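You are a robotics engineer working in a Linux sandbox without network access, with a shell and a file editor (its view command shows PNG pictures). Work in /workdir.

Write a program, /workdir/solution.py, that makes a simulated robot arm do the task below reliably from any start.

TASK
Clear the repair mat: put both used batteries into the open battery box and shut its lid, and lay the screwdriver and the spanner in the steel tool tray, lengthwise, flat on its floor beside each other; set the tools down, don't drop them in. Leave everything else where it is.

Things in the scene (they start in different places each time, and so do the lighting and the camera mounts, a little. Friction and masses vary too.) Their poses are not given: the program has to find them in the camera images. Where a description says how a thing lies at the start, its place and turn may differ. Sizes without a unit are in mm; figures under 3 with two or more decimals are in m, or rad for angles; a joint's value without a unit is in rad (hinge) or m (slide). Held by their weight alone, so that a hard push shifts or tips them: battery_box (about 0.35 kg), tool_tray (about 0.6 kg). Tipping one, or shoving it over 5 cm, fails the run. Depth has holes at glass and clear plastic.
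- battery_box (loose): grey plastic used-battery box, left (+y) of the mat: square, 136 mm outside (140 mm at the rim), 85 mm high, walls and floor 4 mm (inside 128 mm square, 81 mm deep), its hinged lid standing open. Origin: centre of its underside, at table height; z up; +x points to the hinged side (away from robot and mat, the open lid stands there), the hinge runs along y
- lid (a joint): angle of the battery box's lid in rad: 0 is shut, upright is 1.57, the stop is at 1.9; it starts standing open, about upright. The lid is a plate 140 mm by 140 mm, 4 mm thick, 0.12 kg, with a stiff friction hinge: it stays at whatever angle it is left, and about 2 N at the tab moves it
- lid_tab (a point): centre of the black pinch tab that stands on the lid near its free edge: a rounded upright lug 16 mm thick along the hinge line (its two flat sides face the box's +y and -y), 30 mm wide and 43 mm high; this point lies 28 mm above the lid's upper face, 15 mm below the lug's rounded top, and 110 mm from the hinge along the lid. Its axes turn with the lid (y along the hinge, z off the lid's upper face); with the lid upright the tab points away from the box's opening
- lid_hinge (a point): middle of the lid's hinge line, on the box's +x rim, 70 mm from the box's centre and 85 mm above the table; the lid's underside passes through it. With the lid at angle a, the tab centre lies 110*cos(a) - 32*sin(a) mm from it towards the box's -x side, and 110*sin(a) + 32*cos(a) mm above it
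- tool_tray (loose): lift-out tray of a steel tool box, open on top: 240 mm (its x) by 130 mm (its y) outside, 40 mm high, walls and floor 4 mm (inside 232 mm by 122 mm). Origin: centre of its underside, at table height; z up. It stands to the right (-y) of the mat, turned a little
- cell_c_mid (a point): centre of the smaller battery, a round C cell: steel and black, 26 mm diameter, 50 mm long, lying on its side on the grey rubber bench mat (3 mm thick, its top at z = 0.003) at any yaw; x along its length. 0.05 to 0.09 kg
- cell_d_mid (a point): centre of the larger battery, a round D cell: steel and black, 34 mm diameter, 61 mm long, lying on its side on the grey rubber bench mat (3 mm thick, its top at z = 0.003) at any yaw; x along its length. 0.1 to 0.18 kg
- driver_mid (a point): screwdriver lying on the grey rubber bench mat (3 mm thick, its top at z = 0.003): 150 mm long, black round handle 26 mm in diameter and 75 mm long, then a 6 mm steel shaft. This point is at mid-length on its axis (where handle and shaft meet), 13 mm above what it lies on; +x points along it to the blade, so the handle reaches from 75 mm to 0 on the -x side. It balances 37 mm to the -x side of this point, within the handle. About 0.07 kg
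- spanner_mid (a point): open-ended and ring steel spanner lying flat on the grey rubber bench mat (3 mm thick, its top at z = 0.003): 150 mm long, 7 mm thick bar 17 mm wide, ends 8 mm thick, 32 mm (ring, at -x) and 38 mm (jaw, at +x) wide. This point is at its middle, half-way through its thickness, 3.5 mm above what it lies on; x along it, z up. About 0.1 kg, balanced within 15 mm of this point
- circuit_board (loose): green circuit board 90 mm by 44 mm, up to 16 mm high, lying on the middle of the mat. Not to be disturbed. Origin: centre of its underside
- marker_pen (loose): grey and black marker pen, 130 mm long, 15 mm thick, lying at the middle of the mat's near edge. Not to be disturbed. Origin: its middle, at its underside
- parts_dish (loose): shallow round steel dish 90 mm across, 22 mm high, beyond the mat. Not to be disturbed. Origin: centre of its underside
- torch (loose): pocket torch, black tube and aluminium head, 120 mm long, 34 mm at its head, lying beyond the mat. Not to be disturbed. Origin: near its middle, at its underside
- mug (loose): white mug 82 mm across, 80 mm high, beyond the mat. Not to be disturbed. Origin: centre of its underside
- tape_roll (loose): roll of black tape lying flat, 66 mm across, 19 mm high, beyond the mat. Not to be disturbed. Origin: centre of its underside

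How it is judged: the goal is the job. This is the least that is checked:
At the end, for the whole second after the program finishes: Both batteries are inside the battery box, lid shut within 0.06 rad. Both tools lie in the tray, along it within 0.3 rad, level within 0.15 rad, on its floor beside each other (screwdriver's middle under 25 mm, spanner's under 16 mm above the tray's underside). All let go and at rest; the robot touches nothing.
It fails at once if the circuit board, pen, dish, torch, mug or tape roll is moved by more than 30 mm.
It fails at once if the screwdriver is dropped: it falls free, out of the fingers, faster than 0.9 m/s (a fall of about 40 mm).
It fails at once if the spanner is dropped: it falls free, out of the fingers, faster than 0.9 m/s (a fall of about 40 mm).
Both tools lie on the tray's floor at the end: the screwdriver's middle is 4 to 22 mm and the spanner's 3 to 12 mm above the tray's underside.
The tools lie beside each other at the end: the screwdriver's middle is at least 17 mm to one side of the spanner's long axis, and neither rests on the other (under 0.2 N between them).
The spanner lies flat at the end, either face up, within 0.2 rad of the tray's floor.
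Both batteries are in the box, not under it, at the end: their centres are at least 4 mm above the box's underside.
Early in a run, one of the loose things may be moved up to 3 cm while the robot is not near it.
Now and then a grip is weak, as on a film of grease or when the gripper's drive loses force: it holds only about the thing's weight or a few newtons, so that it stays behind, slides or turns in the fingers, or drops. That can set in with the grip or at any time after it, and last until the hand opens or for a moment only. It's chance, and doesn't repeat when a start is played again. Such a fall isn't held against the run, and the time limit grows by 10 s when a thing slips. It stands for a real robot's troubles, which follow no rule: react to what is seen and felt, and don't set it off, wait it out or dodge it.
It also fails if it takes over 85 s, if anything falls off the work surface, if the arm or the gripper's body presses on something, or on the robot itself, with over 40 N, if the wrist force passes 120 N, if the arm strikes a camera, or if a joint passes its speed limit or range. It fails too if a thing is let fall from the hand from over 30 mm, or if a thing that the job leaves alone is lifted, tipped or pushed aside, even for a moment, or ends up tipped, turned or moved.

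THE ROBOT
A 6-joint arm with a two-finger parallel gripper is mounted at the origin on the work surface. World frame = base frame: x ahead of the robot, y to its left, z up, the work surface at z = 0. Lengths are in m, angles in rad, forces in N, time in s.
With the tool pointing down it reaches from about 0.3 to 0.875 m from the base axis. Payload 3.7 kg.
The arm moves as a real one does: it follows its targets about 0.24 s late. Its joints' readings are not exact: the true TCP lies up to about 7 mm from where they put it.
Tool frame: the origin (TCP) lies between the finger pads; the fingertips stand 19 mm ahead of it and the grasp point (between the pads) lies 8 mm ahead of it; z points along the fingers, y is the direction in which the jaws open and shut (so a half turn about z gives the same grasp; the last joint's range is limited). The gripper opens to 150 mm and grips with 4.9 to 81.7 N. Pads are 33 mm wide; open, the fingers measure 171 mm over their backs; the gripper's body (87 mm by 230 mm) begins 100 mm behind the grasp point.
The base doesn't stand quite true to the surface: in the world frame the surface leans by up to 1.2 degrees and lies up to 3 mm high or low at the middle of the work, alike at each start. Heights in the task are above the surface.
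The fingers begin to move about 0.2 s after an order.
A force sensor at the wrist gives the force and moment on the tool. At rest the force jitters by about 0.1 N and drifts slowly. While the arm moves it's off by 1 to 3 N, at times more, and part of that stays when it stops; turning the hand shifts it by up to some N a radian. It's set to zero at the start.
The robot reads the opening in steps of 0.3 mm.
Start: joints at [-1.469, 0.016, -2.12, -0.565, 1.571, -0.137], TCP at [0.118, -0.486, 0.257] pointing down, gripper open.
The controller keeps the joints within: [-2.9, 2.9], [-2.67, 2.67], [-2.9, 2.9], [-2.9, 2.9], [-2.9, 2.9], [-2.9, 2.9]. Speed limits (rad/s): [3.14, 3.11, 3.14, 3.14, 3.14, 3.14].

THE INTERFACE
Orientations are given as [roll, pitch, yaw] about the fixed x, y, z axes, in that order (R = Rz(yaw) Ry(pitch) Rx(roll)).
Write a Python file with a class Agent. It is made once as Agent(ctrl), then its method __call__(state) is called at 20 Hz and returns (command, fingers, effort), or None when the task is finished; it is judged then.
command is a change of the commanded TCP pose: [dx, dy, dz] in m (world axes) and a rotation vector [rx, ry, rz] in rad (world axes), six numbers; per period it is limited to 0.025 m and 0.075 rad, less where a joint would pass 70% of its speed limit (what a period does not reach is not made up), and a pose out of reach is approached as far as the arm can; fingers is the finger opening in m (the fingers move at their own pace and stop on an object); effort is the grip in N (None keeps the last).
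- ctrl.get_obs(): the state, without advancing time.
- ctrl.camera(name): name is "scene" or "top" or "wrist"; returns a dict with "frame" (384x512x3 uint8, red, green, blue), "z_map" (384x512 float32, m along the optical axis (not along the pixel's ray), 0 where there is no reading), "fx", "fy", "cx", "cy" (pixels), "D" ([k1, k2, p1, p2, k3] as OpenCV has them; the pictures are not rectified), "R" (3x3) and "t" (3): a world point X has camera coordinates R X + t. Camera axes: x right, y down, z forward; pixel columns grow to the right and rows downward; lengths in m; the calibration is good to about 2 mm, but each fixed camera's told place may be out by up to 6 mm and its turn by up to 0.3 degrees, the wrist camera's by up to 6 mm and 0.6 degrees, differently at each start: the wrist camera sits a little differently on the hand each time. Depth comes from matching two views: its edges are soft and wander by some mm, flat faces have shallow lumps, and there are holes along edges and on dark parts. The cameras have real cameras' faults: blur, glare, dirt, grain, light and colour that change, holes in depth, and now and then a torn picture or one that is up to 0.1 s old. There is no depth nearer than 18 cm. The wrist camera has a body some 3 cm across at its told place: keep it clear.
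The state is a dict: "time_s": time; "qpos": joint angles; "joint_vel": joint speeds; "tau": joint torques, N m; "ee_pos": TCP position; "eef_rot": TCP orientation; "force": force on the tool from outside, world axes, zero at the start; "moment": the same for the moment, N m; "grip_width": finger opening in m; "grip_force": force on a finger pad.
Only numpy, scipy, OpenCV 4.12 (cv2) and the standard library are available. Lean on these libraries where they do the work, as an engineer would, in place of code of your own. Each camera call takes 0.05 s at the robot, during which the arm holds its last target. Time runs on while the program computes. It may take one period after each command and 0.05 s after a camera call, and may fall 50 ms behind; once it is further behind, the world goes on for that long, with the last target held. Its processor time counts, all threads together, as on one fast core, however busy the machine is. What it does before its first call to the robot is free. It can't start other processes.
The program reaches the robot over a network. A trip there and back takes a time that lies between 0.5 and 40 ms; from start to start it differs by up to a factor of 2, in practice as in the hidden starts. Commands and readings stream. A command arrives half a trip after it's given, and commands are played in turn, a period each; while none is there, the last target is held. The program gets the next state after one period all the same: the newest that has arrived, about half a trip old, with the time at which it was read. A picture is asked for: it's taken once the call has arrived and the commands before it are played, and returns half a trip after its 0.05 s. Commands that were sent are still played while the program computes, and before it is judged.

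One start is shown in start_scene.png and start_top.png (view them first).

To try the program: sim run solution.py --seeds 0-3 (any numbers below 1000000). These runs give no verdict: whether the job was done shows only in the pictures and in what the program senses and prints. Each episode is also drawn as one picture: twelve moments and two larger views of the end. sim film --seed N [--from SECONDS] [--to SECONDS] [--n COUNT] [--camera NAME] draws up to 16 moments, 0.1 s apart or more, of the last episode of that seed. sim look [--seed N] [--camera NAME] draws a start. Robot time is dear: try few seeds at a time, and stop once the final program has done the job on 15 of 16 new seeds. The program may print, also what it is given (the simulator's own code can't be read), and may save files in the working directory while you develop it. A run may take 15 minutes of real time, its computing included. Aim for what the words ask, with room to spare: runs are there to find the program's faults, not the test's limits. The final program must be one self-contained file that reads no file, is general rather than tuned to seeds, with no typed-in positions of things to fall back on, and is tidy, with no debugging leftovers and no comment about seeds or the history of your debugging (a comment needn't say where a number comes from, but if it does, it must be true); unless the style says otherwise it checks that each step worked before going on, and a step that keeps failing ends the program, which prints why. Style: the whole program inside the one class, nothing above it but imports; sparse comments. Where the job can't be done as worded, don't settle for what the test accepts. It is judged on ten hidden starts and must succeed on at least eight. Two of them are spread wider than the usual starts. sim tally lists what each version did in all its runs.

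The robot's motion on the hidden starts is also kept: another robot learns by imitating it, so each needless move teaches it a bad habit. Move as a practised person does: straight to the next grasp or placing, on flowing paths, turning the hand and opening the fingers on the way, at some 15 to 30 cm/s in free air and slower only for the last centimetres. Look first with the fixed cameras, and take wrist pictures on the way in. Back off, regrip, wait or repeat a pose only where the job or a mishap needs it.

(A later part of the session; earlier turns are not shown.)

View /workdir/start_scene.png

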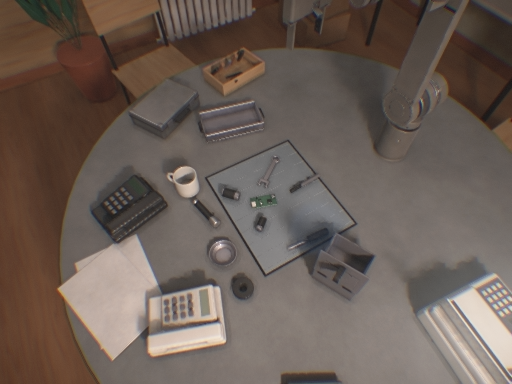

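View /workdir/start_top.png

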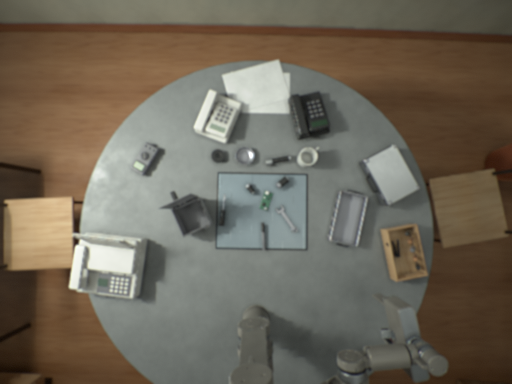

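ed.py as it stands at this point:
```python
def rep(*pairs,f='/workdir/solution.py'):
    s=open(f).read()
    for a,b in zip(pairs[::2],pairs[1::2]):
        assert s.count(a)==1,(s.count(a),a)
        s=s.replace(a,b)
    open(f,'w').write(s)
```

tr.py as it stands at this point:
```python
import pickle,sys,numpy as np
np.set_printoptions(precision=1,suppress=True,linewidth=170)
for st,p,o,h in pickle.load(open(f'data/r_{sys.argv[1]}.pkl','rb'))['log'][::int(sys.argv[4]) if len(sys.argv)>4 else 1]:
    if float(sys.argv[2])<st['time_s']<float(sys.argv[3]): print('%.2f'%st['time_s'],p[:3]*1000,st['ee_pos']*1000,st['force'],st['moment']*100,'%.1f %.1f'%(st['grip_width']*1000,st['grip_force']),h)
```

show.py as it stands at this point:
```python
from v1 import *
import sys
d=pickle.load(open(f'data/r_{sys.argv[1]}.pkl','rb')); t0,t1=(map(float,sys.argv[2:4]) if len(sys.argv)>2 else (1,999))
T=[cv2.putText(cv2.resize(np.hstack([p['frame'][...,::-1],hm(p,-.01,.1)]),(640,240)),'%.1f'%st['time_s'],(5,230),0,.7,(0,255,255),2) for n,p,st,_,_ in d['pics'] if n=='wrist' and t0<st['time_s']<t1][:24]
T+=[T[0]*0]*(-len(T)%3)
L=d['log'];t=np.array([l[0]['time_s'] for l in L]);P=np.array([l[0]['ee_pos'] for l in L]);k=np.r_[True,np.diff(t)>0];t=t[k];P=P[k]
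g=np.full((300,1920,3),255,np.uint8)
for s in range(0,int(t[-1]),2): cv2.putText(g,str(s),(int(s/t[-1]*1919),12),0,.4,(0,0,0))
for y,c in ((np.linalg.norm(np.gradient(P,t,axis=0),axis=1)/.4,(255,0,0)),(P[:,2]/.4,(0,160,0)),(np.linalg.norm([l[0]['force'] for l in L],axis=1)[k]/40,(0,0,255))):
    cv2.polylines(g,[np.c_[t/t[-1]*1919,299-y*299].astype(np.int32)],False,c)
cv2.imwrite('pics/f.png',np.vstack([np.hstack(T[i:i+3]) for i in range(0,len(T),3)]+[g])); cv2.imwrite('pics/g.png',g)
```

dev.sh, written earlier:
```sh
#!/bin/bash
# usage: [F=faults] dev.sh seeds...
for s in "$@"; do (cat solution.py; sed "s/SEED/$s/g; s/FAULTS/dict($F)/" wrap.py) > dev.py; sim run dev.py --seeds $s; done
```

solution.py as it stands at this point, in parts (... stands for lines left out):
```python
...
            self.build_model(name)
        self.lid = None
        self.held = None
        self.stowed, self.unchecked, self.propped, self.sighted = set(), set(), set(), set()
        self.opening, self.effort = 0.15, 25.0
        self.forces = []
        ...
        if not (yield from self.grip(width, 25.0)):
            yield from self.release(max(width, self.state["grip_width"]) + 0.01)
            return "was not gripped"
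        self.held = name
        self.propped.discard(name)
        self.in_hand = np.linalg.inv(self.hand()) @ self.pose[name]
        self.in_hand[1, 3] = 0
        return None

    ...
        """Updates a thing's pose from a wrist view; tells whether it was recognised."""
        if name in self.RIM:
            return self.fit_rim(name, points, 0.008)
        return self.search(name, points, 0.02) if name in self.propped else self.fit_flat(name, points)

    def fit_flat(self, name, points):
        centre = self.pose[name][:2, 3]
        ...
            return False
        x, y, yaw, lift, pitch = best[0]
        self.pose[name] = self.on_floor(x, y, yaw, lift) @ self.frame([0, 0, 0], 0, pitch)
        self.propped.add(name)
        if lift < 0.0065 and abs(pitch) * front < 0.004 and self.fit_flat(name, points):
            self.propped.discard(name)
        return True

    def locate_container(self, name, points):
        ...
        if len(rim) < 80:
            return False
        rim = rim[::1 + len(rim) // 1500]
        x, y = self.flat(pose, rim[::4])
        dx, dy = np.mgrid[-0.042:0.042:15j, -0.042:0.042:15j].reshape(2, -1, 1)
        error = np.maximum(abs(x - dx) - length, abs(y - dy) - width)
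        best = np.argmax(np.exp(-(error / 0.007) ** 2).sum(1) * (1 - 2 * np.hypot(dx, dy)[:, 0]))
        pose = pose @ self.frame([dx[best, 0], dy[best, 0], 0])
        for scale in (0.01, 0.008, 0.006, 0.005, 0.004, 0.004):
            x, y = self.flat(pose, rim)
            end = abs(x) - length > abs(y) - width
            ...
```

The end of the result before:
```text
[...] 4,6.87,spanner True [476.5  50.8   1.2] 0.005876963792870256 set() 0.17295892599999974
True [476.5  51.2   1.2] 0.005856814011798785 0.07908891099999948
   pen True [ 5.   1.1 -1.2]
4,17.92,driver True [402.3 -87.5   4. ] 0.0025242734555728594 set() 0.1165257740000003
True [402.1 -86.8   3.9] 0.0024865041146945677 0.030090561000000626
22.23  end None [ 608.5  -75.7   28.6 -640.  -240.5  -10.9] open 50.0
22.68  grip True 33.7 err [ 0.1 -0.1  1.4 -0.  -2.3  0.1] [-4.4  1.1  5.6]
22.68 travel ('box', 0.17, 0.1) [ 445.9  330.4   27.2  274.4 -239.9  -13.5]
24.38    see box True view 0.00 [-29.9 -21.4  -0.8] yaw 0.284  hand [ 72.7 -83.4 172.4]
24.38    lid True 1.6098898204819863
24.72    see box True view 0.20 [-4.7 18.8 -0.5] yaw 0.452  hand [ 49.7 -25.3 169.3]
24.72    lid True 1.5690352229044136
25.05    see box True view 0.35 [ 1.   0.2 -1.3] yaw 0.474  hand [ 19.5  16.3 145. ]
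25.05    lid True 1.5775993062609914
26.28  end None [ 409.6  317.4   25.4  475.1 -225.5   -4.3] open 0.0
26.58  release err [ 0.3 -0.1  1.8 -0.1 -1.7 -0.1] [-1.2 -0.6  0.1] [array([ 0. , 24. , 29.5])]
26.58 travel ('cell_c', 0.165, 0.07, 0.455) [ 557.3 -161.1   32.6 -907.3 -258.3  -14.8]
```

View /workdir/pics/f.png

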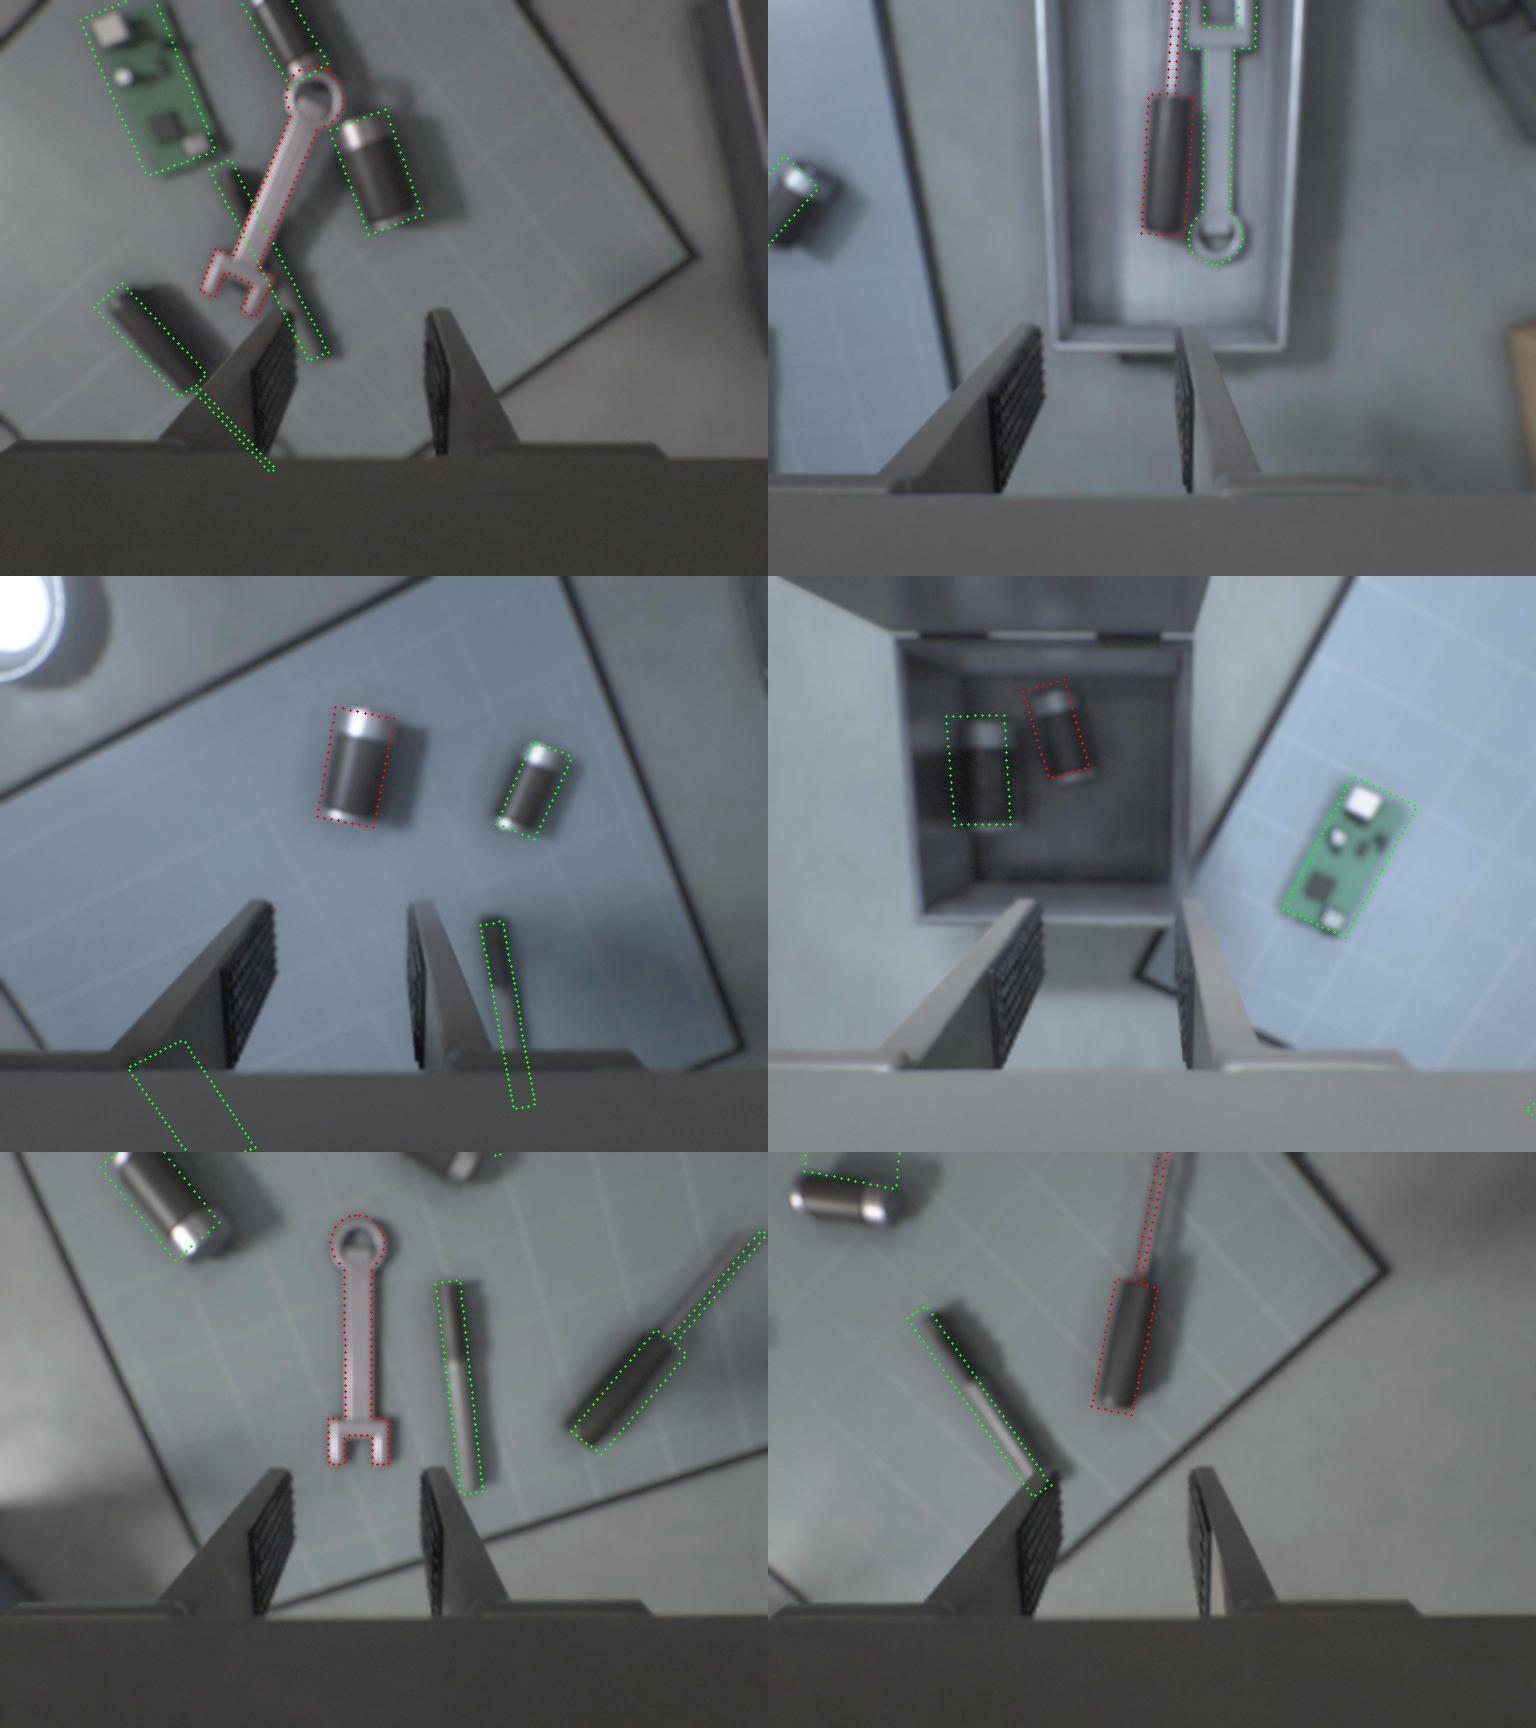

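```bash
cd /workdir; python3 - <<'E'
from ed import rep
rep('''        x, y = self.flat(pose, rim[::4])
        dx, dy = np.mgrid[-0.042:0.042:15j, -0.042:0.042:15j].reshape(2, -1, 1)
        error = np.maximum(abs(x - dx) - length, abs(y - dy) - width)
        best = np.argmax(np.exp(-(error / 0.007) ** 2).sum(1) * (1 - 2 * np.hypot(dx, dy)[:, 0]))
        pose = pose @ self.frame([dx[best, 0], dy[best, 0], 0])
''','''        x, y = self.flat(pose, rim[::1 + len(rim) // 200])
        dx, dy, turn = np.mgrid[-0.042:0.042:15j, -0.042:0.042:15j, -0.3:0.3:7j].reshape(3, -1, 1)
        c, s = np.cos(turn), np.sin(turn)
        error = np.maximum(abs(c * x + s * y - dx) - length, abs(c * y - s * x - dy) - width)
        likely = 1 - 2 * np.hypot(dx, dy) - 0.2 * abs(turn)
        best = np.argmax((1 - abs(error) / 0.012).clip(0).sum(1) * likely[:, 0])
        pose = pose @ self.frame([0, 0, 0], turn[best, 0]) @ self.frame([dx[best, 0], dy[best, 0], 0])
''',
'''        self.propped.add(name)
        if lift < 0.0065 and abs(pitch) * front < 0.004 and self.fit_flat(name, points):
            self.propped.discard(name)
''','''        self.fallen.add(name)
        if lift < 0.0065 and abs(pitch) < 0.07:
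            self.propped.discard(name)
            self.fit_flat(name, points)
        else:
            self.propped.add(name)
''',
'''        return self.search(name, points, 0.02) if name in self.propped else self.fit_flat(name, points)
''','''        if name not in self.propped and self.fit_flat(name, points):
            return True
        return name in self.fallen and self.search(name, points, 0.025)
''',
'self.stowed, self.unchecked, self.propped, self.sighted = set(), set(), set(), set()','''self.stowed, self.unchecked = set(), set()
        self.sighted, self.fallen, self.propped = set(), set(), set()''',
'''        self.held = name
        self.propped.discard(name)
''','''        self.held = name
        self.fallen.discard(name)
        self.propped.discard(name)
''')
E
F="spanner=0.9,cell_d=0.8" ./dev.sh 5; F="driver=-0.17,cell_c=-0.23" ./dev.sh 15; grep -hE "grip|touch|HALT|False|search|spot|review|FAULT" data/r_{5,15}.txt
```

```text
seed 5: stopped at 48.39 s: the program stopped with an error, or used up its computing time (48.39 s, 1.43 s of it while the program computed)
  peaks (forces smoothed over 0.04 s; joint_speed as a share of its limit): {'wrist_N': 24.69, 'joint_speed': 0.57}
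  printed:
    Traceback (most recent call last):
      File "/workdir/dev.py", line 1052, in __call__
        pickle.dump(dict(log=s.log, pics=s.ctrl.pics, pose=s.pose, txt=s.txt), open('/workdir/data/r_5.pkl', 'wb'))
        ~~~~~~~~~~~^^^^^^^^^^^^^^^^^^^^^^^^^^^^^^^^^^^^^^^^^^^^^^^^^^^^^^^^^^^^^^^^^^^^^^^^^^^^^^^^^^^^^^^^^^^^^^^^
    OSError: [Errno 27] File too large
    8.0 s: spanner slipped out, looking for it again
    25.4 s: cell_d slipped out, looking for it again
    Done: tools in the tray, batteries in the box, lid shut.
seed 5 drawn, picture: /workdir/pics/film_15_5.png
1 run
seed 15: ran (43.25 s, 1.06 s of it while the program computed)
  peaks (forces smoothed over 0.04 s; joint_speed as a share of its limit): {'wrist_N': 30.23, 'joint_speed': 0.57}
  printed:
    14.6 s: driver slipped out, looking for it again
    28.0 s: cell_c slipped out, looking for it again
    Done: tools in the tray, batteries in the box, lid shut.
seed 15 drawn, picture: /workdir/pics/film_16_15.png
1 run
 5.94  touch -3.1 (expect -1) [-11.3  -0.7  16.9]
 6.39  grip True 16.7 err [ 0.3  0.1 -0.2  0.1  1.   0.8] [-0.4  0.1  6.1]
 7.29 FAULT
 9.19    see spanner False view 1.00 [0. 0. 0.] yaw 0.985 (-0.01, 0.62) hand [-47.2  31.9 159. ]
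 9.19    search spanner False (0.66, 0.08) [492.5 -94.5   1.8]
 9.19    search spanner True (0.72, 0.36) [ 224.2 -685.9   15.4]
12.72    see spanner False view 1.00 [0. 0. 0.] yaw 0.281 (-0.3, 0.9) hand [-43.7  43.1 185.3]
12.72    search spanner True (0.74, 0.61) [ 285.  -700.    13.3]
12.72    see spanner False view 0.88 [0. 0. 0.] yaw 3.115 (-639.39, 0.0) hand [-104.5   57.3  187.3]
12.72    search spanner False (0.73, 0.28) [ 285.  -700.    13.3]
14.47    see spanner False view 1.00 [0. 0. 0.] yaw 3.115 (-0.41, 0.59) hand [-51.2  37.7 226.4]
14.47    search spanner True (0.72, 0.53) [ 285.2 -700.    13.1]
14.47    see spanner False view 1.00 [0. 0. 0.] yaw -3.132 (-0.52, 0.58) hand [-51.4  37.7 226.6]
14.47    search spanner False (0.8, 0.32) [ 285.2 -700.    13.1]
15.98    see spanner False view 1.00 [0. 0. 0.] yaw -3.132 (-0.53, 0.57) hand [-47.   36.4 264.2]
15.98    search spanner True (0.76, 0.53) [ 286.3 -700.    13. ]
15.98    see spanner False view 1.00 [0. 0. 0.] yaw -3.114 (-0.51, 0.58) hand [-48.   36.4 264.3]
15.98    search spanner False (0.78, 0.32) [ 286.3 -700.    13. ]
 5.32  touch -0.3 (expect -1) [-16.4  -1.1  19.9]
 5.77  grip True 16.7 err [ 0.1 -0.1 -0.4 -0.3 -0.5 -0.4] [-1.  -0.9 -0.6]
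 9.72    review spanner True [ -0.2 -27.7   4.8] -0.02
12.56  grip True 24.4 err [ 0.2 -0.6  1.3 -0.2 -0.7 -1.9] [-7.  -0.3 10.7]
13.99 FAULT
15.72    see spanner False view 0.84 [0. 0. 0.] yaw -0.105 (0.54, 0.97) hand [-87.2  74.8 152.9]
15.72    search driver True [ 517.3 -378.4    8.3] pitch -0.01 set()
15.72    review driver True [-60.5  -0.    4.1] -0.18
18.73  grip True 33.7 err [ 0.1 -0.   1.5 -0.1 -2.3  0.5] [-4.5  1.4  6. ]
25.73  grip True 25.6 err [ 0.1 -0.   1.1  0.  -1.8  0.4] [-3.7  1.7  5. ]
27.23 FAULT
29.01    search cell_c True [455.3 201.6  -1.6] pitch 0.02 set()
29.01    review cell_c False [  4.4 -83.3   2. ] -3.09
32.14  grip True 49.8 err [ 0.6 -0.7  1.3  0.2 -0.2 -1.8] [-4.6 -6.2  9.9]
32.64    lid False 1.5870806086313392
38.14  grip True 16.1 err [ 0.3 -0.1  1.   0.5 -1.8  0.1] [-1.  -1.6  2.4]
```

View /workdir/pics/film_15_5.png

View /workdir/pics/film_16_15.png

```bash
cd /workdir; sim tally; tail -42 data/r_15.txt; python3 tr.py 15 5.0 5.7; python3 show.py 15; cat solution.py | sed -n '48,185p;/# ---- moving/,$p'
```

View /workdir/pics/g.png

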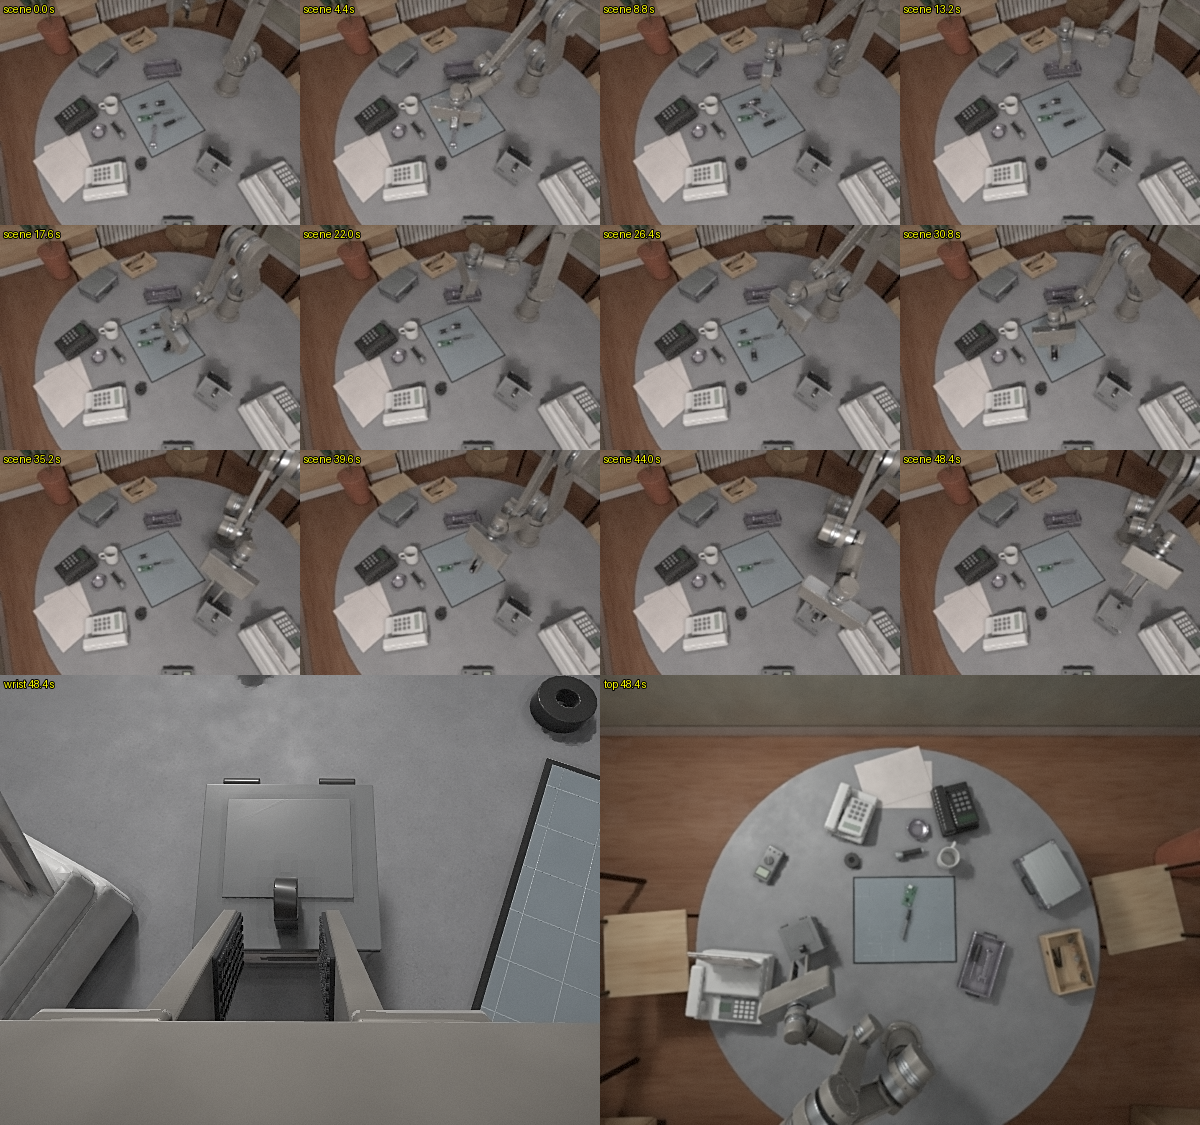

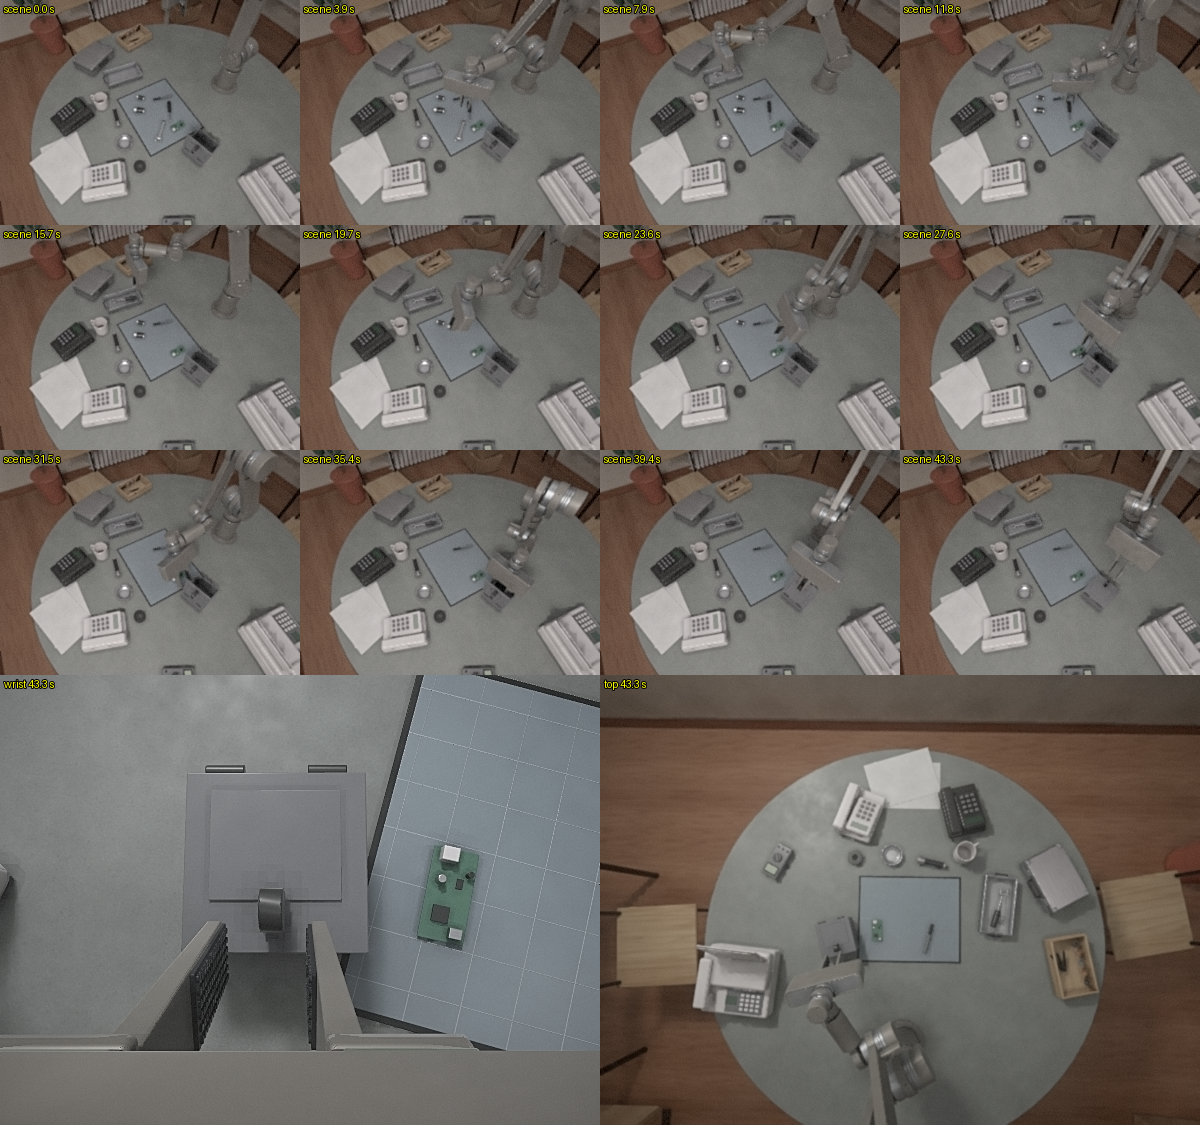

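```text
versions 1-1: 2 runs
version 2, probe.py: 3 runs, on seeds 8,11,19; peak wrist force 75 N, highest fall 0 mm, largest shift of a thing to be left alone 2 mm
version 3, probe2.py: 1 runs, on seeds 4; peak wrist force 1 N, highest fall 0 mm, largest shift of a thing to be left alone 0 mm
version 4, dev.py: 1 runs, on seeds 19; peak wrist force 11 N, highest fall 1 mm, largest shift of a thing to be left alone 0 mm
version 5, dev.py: 1 runs, on seeds 0; peak wrist force 11 N, highest fall 0 mm, largest shift of a thing to be left alone 0 mm
version 6, dev.py: 1 runs, on seeds 4; peak wrist force 18 N, highest fall 0 mm, largest shift of a thing to be left alone 0 mm
version 7, dev.py: 1 runs, on seeds 8; peak wrist force 18 N, highest fall 0 mm, largest shift of a thing to be left alone 0 mm
version 8, dev.py: 1 runs, on seeds 11; peak wrist force 13 N, highest fall 1 mm, largest shift of a thing to be left alone 0 mm
version 9, dev.py: 1 runs, on seeds 8; peak wrist force 47 N, highest fall 0 mm, largest shift of a thing to be left alone 0 mm
version 10, dev.py: 1 runs, on seeds 5; peak wrist force 22 N, highest fall 46 mm, largest shift of a thing to be left alone 0 mm
version 11, dev.py: 1 runs, on seeds 15; peak wrist force 30 N, highest fall 101 mm, largest shift of a thing to be left alone 0 mm
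version 12, dev.py: 1 runs, on seeds 5; peak wrist force 25 N, highest fall 115 mm, largest shift of a thing to be left alone 0 mm
version 13, dev.py: 1 runs, on seeds 15; peak wrist force 30 N, highest fall 112 mm, largest shift of a thing to be left alone 0 mm
The program as it stands hasn't run.
21.04    lid True 1.605424398120886
21.82  end None [ 423.   304.2   25.6  276.7 -226.8   -8.2] open 0.0
22.12  release err [ 0.4 -0.1  1.8 -0.1 -1.9  0.3] [-0.8 -0.6 -0. ] [array([-0. , 24. , 30.6])]
22.12 travel ('cell_c', 0.165, 0.07, 0.455) [ 553.8 -159.    30.7 -792.7 -244.1  -13.3]
23.93    see cell_c True view 1.00 [ 4.2  0.1 -3.7] yaw -0.802 (0.95, 1.0) hand [-71.7 177.2 164.6]
23.93    see pen True view 0.60 [-1.7 -1.7 -1.2] yaw 2.907 (0.94, 0.97) hand [ 59.1 110.4 163.2]
24.26    see cell_c True view 1.00 [-0.8  0.8  1. ] yaw -0.775 (0.97, 1.0) hand [-52.3  95.6 153.5]
24.59    see cell_c True view 1.00 [-1.1  0.1  0.8] yaw -0.784 (0.95, 1.0) hand [-28.   35.8 112.8]
25.27  end None [ 556.  -160.    28.8 -781.2 -243.7  -10. ] open 42.0
25.73  grip True 25.6 err [ 0.1 -0.   1.1  0.  -1.8  0.4] [-3.7  1.7  5. ]
25.73 travel ('box', 0.17, 0.1) [ 437.1  254.2   25.6  276.7 -226.8   -8.2]
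27.23 FAULT
27.52    see box True view 0.26 [-2.4 -0.1  1.3] yaw 0.293  hand [  42.6 -130.8  173.7]
27.52    lid True 1.5870806086313392
27.96  end slipped out [ 435.8  253.7  104.6  289.8 -227.8   -6.8] open 0.0
27.96 travel () [397.2 180.7 160.  289.8   0.    0. ]
28.76  end None [397.2 180.7 160.  289.8   0.    0. ] open 50.0
29.01    see box True view 0.70 [ 1.2 -0.  -0.6] yaw 0.283  hand [-26.2 -94.8 166.1]
29.01    see cell_d True view 1.00 [  0.  -22.9   0.6] yaw -2.936 (0.96, 0.82) hand [ -16.3 -140.9  162.4]
29.01    see board True view 1.00 [ 0.3  1.4 -2. ] yaw 0.051 (0.76, 1.0) hand [-53.7  64.1 162.6]
29.01    search cell_c True [455.3 201.6  -1.6] pitch 0.02 set()
29.01    review cell_c False [  4.4 -83.3   2. ] -3.09
29.01 travel ('cell_c', 0.165, 0.07, 0.515) [ 458.9  192.9   25.2 1891.2 -444.6   24.9]
29.01    see cell_c True view 1.00 [ 0.  -0.6  0.1] yaw -2.864 (0.96, 0.94) hand [-53.5 -16.7 163.5]
29.01    see board True view 1.00 [-0.3 -0.4  0. ] yaw 0.044 (0.76, 1.0) hand [-53.4  64.6 162.5]
31.69  end None [ 458.2  193.3   25.3 1838.1 -443.3   24.1] open 66.0
32.14  grip True 49.8 err [ 0.6 -0.7  1.3  0.2 -0.2 -1.8] [-4.6 -6.2  9.9]
32.14 travel ('box', 0.17, 0.1) [ 422.7  262.4   31.1  284.1 -227.8   -6.6]
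32.64    see box True view 0.35 [ 2.6 -0.4  0.1] yaw 0.289  hand [ 26.5 -87.5  65.5]
32.64    lid False 1.5870806086313392
32.64    see cell_d True view 1.00 [-2.2  1.9 -0.5] yaw -2.846 (0.95, 0.97) hand [  36.6 -132.    62.4]
33.52    see box True view 0.64 [-2.4 -0.5 -0.3] yaw 0.284  hand [ 26.6 -68.8 191.5]
33.52    lid True 1.596167259857545
33.52    see cell_d True view 1.00 [ 3.  -0.8  0.2] yaw -2.830 (0.96, 0.94) hand [  37.6 -114.3  188. ]
34.96  end None [ 433.3  264.8   30.8  288.2 -228.3  -16.6] open 0.0
35.26  release err [ 0.2 -0.   2.   0.1 -1.3  0.3] [-0.9 -0.5 -0.2] [array([  0. , -16. ,  34.8])]
35.26 travel ('lid', 0.0, 0.03) [534.6 313.8 195.1 278.6 347.  -17.2]
36.21    lid True 1.6039641546575243
37.64  end None [535.5 314.1 194.7 278.5 354.8 -17.2] open 45.0
38.14  grip True 16.1 err [ 0.3 -0.1  1.   0.5 -1.8  0.1] [-1.  -1.6  2.4]
40.99  release err [ 1.   0.1  1.7 -0.7 -3.8  1.2] [-0.2  0.  -0.5] [array([-44.7,  -0. , 116.2])]
41.79    lid True -0.01340984444476137
5.02 [557.4  95.8  17.9] [556.2  94.7  23.4] [-0.1 -0.7  0.7] [ 7.3 -5.2  1.5] 33.1 0.0 None
5.07 [557.4  95.8  17.5] [556.5  95.   22.2] [-0.9 -1.   0.5] [ 6.9 -5.3  2.2] 33.1 0.0 None
5.12 [557.4  95.8  17.1] [556.9  95.2  21.2] [-1.  -1.1  0.3] [ 7.  -4.7  2.2] 33.1 0.0 None
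5.17 [557.4  95.8  16.7] [557.1  95.3  20.5] [-0.5 -0.8  0.4] [ 6.8 -4.5  2.4] 33.1 0.0 None
5.22 [557.4  95.8  16.3] [557.3  95.4  20. ] [-0.6 -1.  -0. ] [ 6.6 -4.5  2.2] 33.1 0.0 None
5.27 [557.4  95.8  19.9] [557.4  95.4  19.4] [-2.8 -1.1  3.9] [-3.  37.4 -1. ] 33.1 2.1 None
5.32 [557.4  95.8  19.9] [557.5  95.4  19.2] [-16.4  -1.1  19.9] [-34.  346.9 -26.5] 33.1 9.8 None
5.37 [557.4  95.8  19.9] [557.6  95.4  19.2] [-21.6  -2.   26.6] [-52.4 479.4 -31.1] 32.8 13.1 None
5.42 [557.4  95.8  19.9] [557.6  95.4  19.2] [-19.6  -1.9  24.8] [-55.  427.3 -30. ] 32.8 12.2 None
5.47 [557.4  95.8  19.9] [557.5  95.5  19.2] [-16.5  -1.9  17.4] [-48.3 355.3 -26.7] 32.8 8.5 None
5.52 [557.4  95.8  19.9] [557.6  95.5  19.3] [-7.  -1.3  7.7] [-19.  125.4  -7.9] 33.1 3.7 None
5.57 [557.4  95.8  19.9] [557.8  95.4  19.4] [ 0.1 -1.9  1.2] [-18.4 -24.4   2.3] 31.6 0.5 None
5.62 [557.4  95.8  19.9] [557.8  95.5  19.5] [-0.8 -0.8  0.3] [  0.4 -13.5   2.1] 25.9 0.3 None
5.67 [557.4  95.8  19.9] [557.7  95.5  19.5] [-0.7 -1.   0.5] [ -1.5 -12.4   2.3] 17.9 0.2 None
        self.sighted, self.fallen, self.propped = set(), set(), set()
        self.opening, self.effort = 0.15, 25.0
        self.forces = []
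        self.script = self.run()

    def __call__(self, state):
        self.state = state
        self.forces = self.forces[-11:] + [state["force"]]
        try:
            return next(self.script), self.opening, self.effort
        except StopIteration:
            print("Done: tools in the tray, batteries in the box, lid shut.")
        except RuntimeError as reason:
            print("Stopped:", reason)
        return None

    # ---- the job

    def run(self):
        self.target = self.hand_pose(self.hand())
        self.survey()
        tries = dict.fromkeys(self.TOOLS + self.CELLS, 0)
        while len(self.stowed) < len(tries) or self.unchecked:
            todo = [name for name in tries if name not in self.stowed]
            if not todo:
                yield from self.find(min(self.unchecked))
                continue
            name = min(todo, key=self.priority)
            tries[name] += 1
            if tries[name] > self.TRIES:
                raise RuntimeError(f"could not put the {name} away in {self.TRIES} tries")
            trouble = (yield from self.pick(name)) or (yield from self.place(name))
            if trouble:
                print(f"{self.state['time_s']:.1f} s: {name} {trouble}, looking for it again")
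                yield from self.find(name)
        for _ in range(self.TRIES):
            if (yield from self.shut_lid()):
                return
            print(f"{self.state['time_s']:.1f} s: lid still open by {self.lid:.2f} rad")
        raise RuntimeError("could not shut the lid")

    def priority(self, name):
        cramped = self.choose_grasp(name)[0] > 6
        return cramped, (self.TOOLS + self.CELLS).index(name)

    def pick(self, name):
        _, style = self.choose_grasp(name)
        slant = self.SLANT - 0.3 * style[1]
        trouble = yield from self.travel(lambda: self.grasp(name, *style)[:2], name, 0.165, 0.07, slant)
        if trouble:
            return trouble
        if name == "spanner" and name not in self.propped:
            yield from self.touch_down()
        rear, front, width, _ = self.SIZE[name]
        width = front - rear if style[0] % 2 else width
        if not (yield from self.grip(width, 25.0)):
            yield from self.release(max(width, self.state["grip_width"]) + 0.01)
            return "was not gripped"
        self.held = name
        self.fallen.discard(name)
        self.propped.discard(name)
        self.in_hand = np.linalg.inv(self.hand()) @ self.pose[name]
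        self.in_hand[1, 3] = 0
        return None

    def place(self, name):
        home = self.home(name)
        for _ in range(self.TRIES):
            self.slot = None
            height = self.RIM[home][2]
            trouble = yield from self.travel(self.choose_slot, home, height + 0.085, height + 0.015)
            if self.held is None:
                return trouble
            if trouble is None:
                break
            print(f"{self.state['time_s']:.1f} s: {home} {trouble}, trying again")
        else:
            raise RuntimeError(f"could not set the {name} down: the {home} {trouble}")
        laid = self.hand_frame(self.target) @ self.in_hand
        self.pose[name] = self.frame(laid[:3, 3], self.yaw(laid))
        self.held = None
        self.opening = self.held_width + 0.008
        if "box" not in self.sighted:
            # While the fingers open, see whether the box and its tall lid still stand where they did.
            yield from self.wait(1)
            self.fit_rim("box", self.fixed_view(1), 0.02)
        yield from self.release(self.opening)
        self.stowed.add(name)
        if name in self.TOOLS:
            self.unchecked.add(name)
        return None

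    def find(self, name):
        """Looks for a thing from above where it was last, then with the fixed cameras."""
        for attempt in range(self.TRIES):
            yield from self.travel(lambda: (self.viewpoint(name, 0.16 + 0.04 * attempt), 0.05))
            yield from self.wait(5)
            points = self.wrist_view()
            for other in self.pose:
                if other != name and self.in_view(other) > 0.5:
                    self.refine(other, points)
            if self.search(name, points, 0.22):
                self.review(name)
                return
            self.spot(name)
        raise RuntimeError(f"cannot find the {name}")

    def shut_lid(self):
        lean = 0.3
        aim = lambda: (self.tab_grasp(self.lid, max(self.lid - np.pi / 2 + lean, -0.2)), 0.045)
        trouble = yield from self.travel(aim, "lid", 0.0, 0.03)
        if not trouble and (yield from self.grip(0.016, 8.0)):
            # The hand turns with the lid while the pull is sideways, then lets the tab pivot.
            angles = np.linspace(self.lid, -0.075, 60)
            for last in (-0.55, -0.45, -0.35, -0.25):
                span = self.target[4] - last
                pitches = self.target[4] - span * np.tanh((self.lid - angles) / span)
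                path = np.array([self.tab_grasp(a, p) for a, p in zip(angles, pitches)])
                if self.overreach(path, 0.12) == 0:
                    break
            path += np.linspace(1, 0, len(path))[:, None] * (self.target - path[0])
            yield from self.swing(path)
        yield from self.release(0.04)
        away = self.hand_pose(self.hand_frame(self.target) @ self.frame([0, 0, -0.09]))
        yield from self.swing(np.linspace(self.target, away, 20), gentle=False)
        yield from self.wait(5)
        if not self.measure_lid(self.wrist_view()) or self.lid > 0.025:
            points = self.fixed_view()
            self.fit_rim("box", points, 0.015)
            if not self.measure_lid(points):
                raise RuntimeError("cannot see the lid")
        return self.lid <= 0.025

    def home(self, name):
        return "tray" if name in self.TOOLS else "box"

    def review(self, name):
        """Decides from a thing's measured pose whether it has been put away."""
    # ---- moving

    def pace(self, path, speed, gentle):
        """Distance along a path, counting turns as travel, and the speed allowed at each pose."""
        steps = np.diff(path, axis=0)
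        length = np.max([np.linalg.norm(steps[:, :3], axis=1) + 1e-9,
                         np.linalg.norm(steps[:, 3:], axis=1) * self.SPEED / self.TURN_RATE,
                         abs(np.diff(self.joints(path), axis=0)).max(1) * self.SPEED / self.JOINT_RATE], axis=0)
        along = np.r_[0, np.cumsum(length)]
        curve = np.linalg.norm(np.diff(steps[:, :3] / length[:, None], axis=0), axis=1) / length[1:]
        curve *= np.minimum(length[1:], length[:-1]) > 1e-5
        limit = np.r_[speed, np.sqrt(1.6 / (curve + 1e-6)).clip(0.1, speed), speed]
        if gentle:
            limit = np.minimum(limit, 0.03 + 3.0 * (along[-1] - along))
        for k in range(len(length) - 1, -1, -1):
            limit[k] = min(limit[k], np.sqrt(limit[k + 1] ** 2 + 2 * self.ACCEL * length[k]))
        return along, limit

    def advance(self, at, speed, stop, along, limit):
        left = max(stop - at, 0)
        speed = min(speed + self.ACCEL * self.DT, np.interp(at, along, limit), np.sqrt(2 * self.ACCEL * left))
        return at + min(speed * self.DT, left), speed

    def command(self, pose):
        turn = Rotation.from_euler("ZYX", pose[3:]) * Rotation.from_euler("ZYX", self.target[3:]).inv()
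        step = np.r_[pose[:3] - self.target[:3], turn.as_rotvec()]
        excess = max(np.linalg.norm(step[:3]) / 0.024, np.linalg.norm(step[3:]) / 0.074)
        if excess > 1:
            return self.command(self.target + (pose - self.target) * 0.98 / excess)
        self.target = pose
        return step

    def wait(self, periods):
        for _ in range(periods):
            yield np.zeros(6)

    def halt(self):
        """Takes back the part of the command that the lagging arm has not yet followed."""
        pose = self.hand_pose(self.hand())
        for _ in range(4):
            yield self.command(pose)

    def bumped(self, threshold):
        return np.linalg.norm(self.forces[-1] - np.median(self.forces[:8], axis=0)) > threshold

    def swing(self, path, gentle=True):
        along, limit = self.pace(path, 0.16 if gentle else self.SPEED, gentle)
        at = speed = 0.0
        while at < along[-1] - 1e-6:
            if gentle and (self.bumped(25) or self.state["grip_width"] < 0.008):
                yield from self.halt()
                return
            at, speed = self.advance(at, speed, along[-1], along, limit)
            yield self.command(np.array([np.interp(at, along, column) for column in path.T]))
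        yield from self.wait(3 * gentle)

    def travel(self, aim, subject=None, top=0.0, final=0.0, slant=0.0):
        """Moves to aim(), correcting it from wrist pictures of the subject; returns what went wrong, if anything."""
        goal, opening = aim()
        top = max(top, goal[2] + 0.065 * (subject == "lid"))
        path, share = self.route(goal, top, final, slant, subject)
        along, limit = self.pace(path, self.SPEED, subject is not None)
        # How far the hand may go: before two pictures agree, before one is taken close by, and after.
        gates = along[-1] - np.array([final * (0.7 if subject in self.SIZE else 1), 0.4 * final, 0])
        trust = 0 if subject in self.pose else 2
        wanted, correction = np.zeros(6), np.zeros(6)
        at = speed = 0.0
        pause = stalled = settled = 0
        lid_seen = subject != "lid"
        while settled < 2:
            if self.held and self.state["grip_width"] < self.held_width - 0.006:
                self.pose[self.held][:2, 3] = self.state["ee_pos"][:2]
                self.held, gates[:] = None, min(at + speed * speed / (2 * self.ACCEL), along[-1])
                while at < gates[0] - 1e-6:
                    at, speed = self.advance(at, speed, gates[0], along, limit)
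                    yield self.command(self.along_path(path, along, at) + correction * np.interp(at, along, share))
                return "slipped out"
            above_goal = self.state["ee_pos"][2] - goal[2] - correction[2]
            # A thing that has turned in the fingers touches early, and is let pivot flat.
            if subject and at > along[-1] - final and self.bumped(22 if self.held and above_goal > 0.006 else 7):
                yield from self.halt()
                return None if above_goal < (0.02 if self.held else 0.004) else "is obstructed"
            pause -= 1
            if pause <= 0:
                checks = [n for n in self.unchecked if self.in_view(n) > 0.45 and self.state["ee_pos"][2] > 0.08]
                offset = np.hypot(*(self.state["ee_pos"] - goal[:3] - wanted[:3])[:2])
                due = trust < 2 and offset < (0.06 if trust else 0.2)
                due = due and self.in_view(subject) > (0.25 if stalled or subject in self.RIM else 0.4)
                if not lid_seen and self.state["ee_pos"][2] > 0.16 and self.in_view("lid") > 0.5:
                    lid_seen, pause = self.measure_lid(self.wrist_view()), 5
                    wanted = aim()[0] - goal
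                elif due or checks:
                    pause = 5
                    if self.look(subject if due else None, checks, trust > 0 and not stalled):
                        trust = 2 if offset < 0.06 else 1
                    if due:
                        pose, opening = aim()
                        wanted = pose - goal
            error = wanted - correction
            size = max(np.linalg.norm(error[:3]), 0.15 * np.linalg.norm(error[3:]))
            correction = correction + error * min(0.5, 0.003 / max(size, 1e-9))
            stop = gates[0] if size > 0.006 else gates[trust]
            at, speed = self.advance(at, speed, stop, along, limit)
            stalled = stalled + 1 if speed < 1e-3 else 0
            if stalled > 30:
                return "was not recognised"
            settled += at > along[-1] - 1e-6
            if np.interp(at, along, share) > 0.25:
                self.opening = opening
            yield self.command(self.along_path(path, along, at) + correction * np.interp(at, along, share))
        return None

    @staticmethod
    def along_path(path, along, at):
        return np.array([np.interp(at, along, column) for column in path.T])

    def look(self, subject, checks, strict):
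        """Takes a wrist picture; tells whether it shows the subject where the one before did."""
        points = self.wrist_view()
        for name in checks:
            if self.refine(name, points):
                self.review(name)
        if subject is None:
            return False
        before = self.pose[subject]
        if not self.refine(subject, points):
            return False
        moved = abs(self.to_local(before, self.pose[subject][:3, 3]))
        agrees = subject in self.sighted and np.all(moved < [0.008, 0.004, 0.003])
        self.sighted.add(subject)
        if strict and not agrees:
            self.pose[subject] = before
            return False
        if subject == "box":
            self.measure_lid(points)
        for name in self.SIZE:
            near = self.gap_to(name, self.pose[subject][None, :3, 3])[0] < 0.08
            if near and name not in (subject, self.held) and self.in_view(name) > 0.25:
                self.refine(name, points)
        return agrees

    def touch_down(self):
        """Creeps on until the fingertips feel the floor, for a deep grip on a flat thing."""
        free = np.median(self.forces, axis=0)[2]
        for _ in range(18):
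            if self.state["force"][2] - free > 3:
                yield self.command(np.r_[self.target[:2], self.state["ee_pos"][2] + 0.0005, self.target[3:]])
                return
            yield self.command(self.target - [0, 0, 0.0004, 0, 0, 0])

    def grip(self, width, effort):
        self.opening, self.effort = 0.0, effort
        widths = []
        while len(widths) < 24:
            yield np.zeros(6)
            widths.append(self.state["grip_width"])
            if len(widths) > 4 and self.state["grip_force"] > 0.5 * effort and widths[-2] - widths[-1] < 0.0005:
                break
            if len(widths) > 10 and widths[-4] - widths[-1] < 0.0005:
                break
        self.held_width = widths[-1]
        return abs(self.held_width - width) < 0.005

    def release(self, opening):
        self.opening = opening
        for _ in range(14):
            yield np.zeros(6)
            if self.state["grip_width"] > min(opening - 0.002, self.held_width + 0.004):
                break
```

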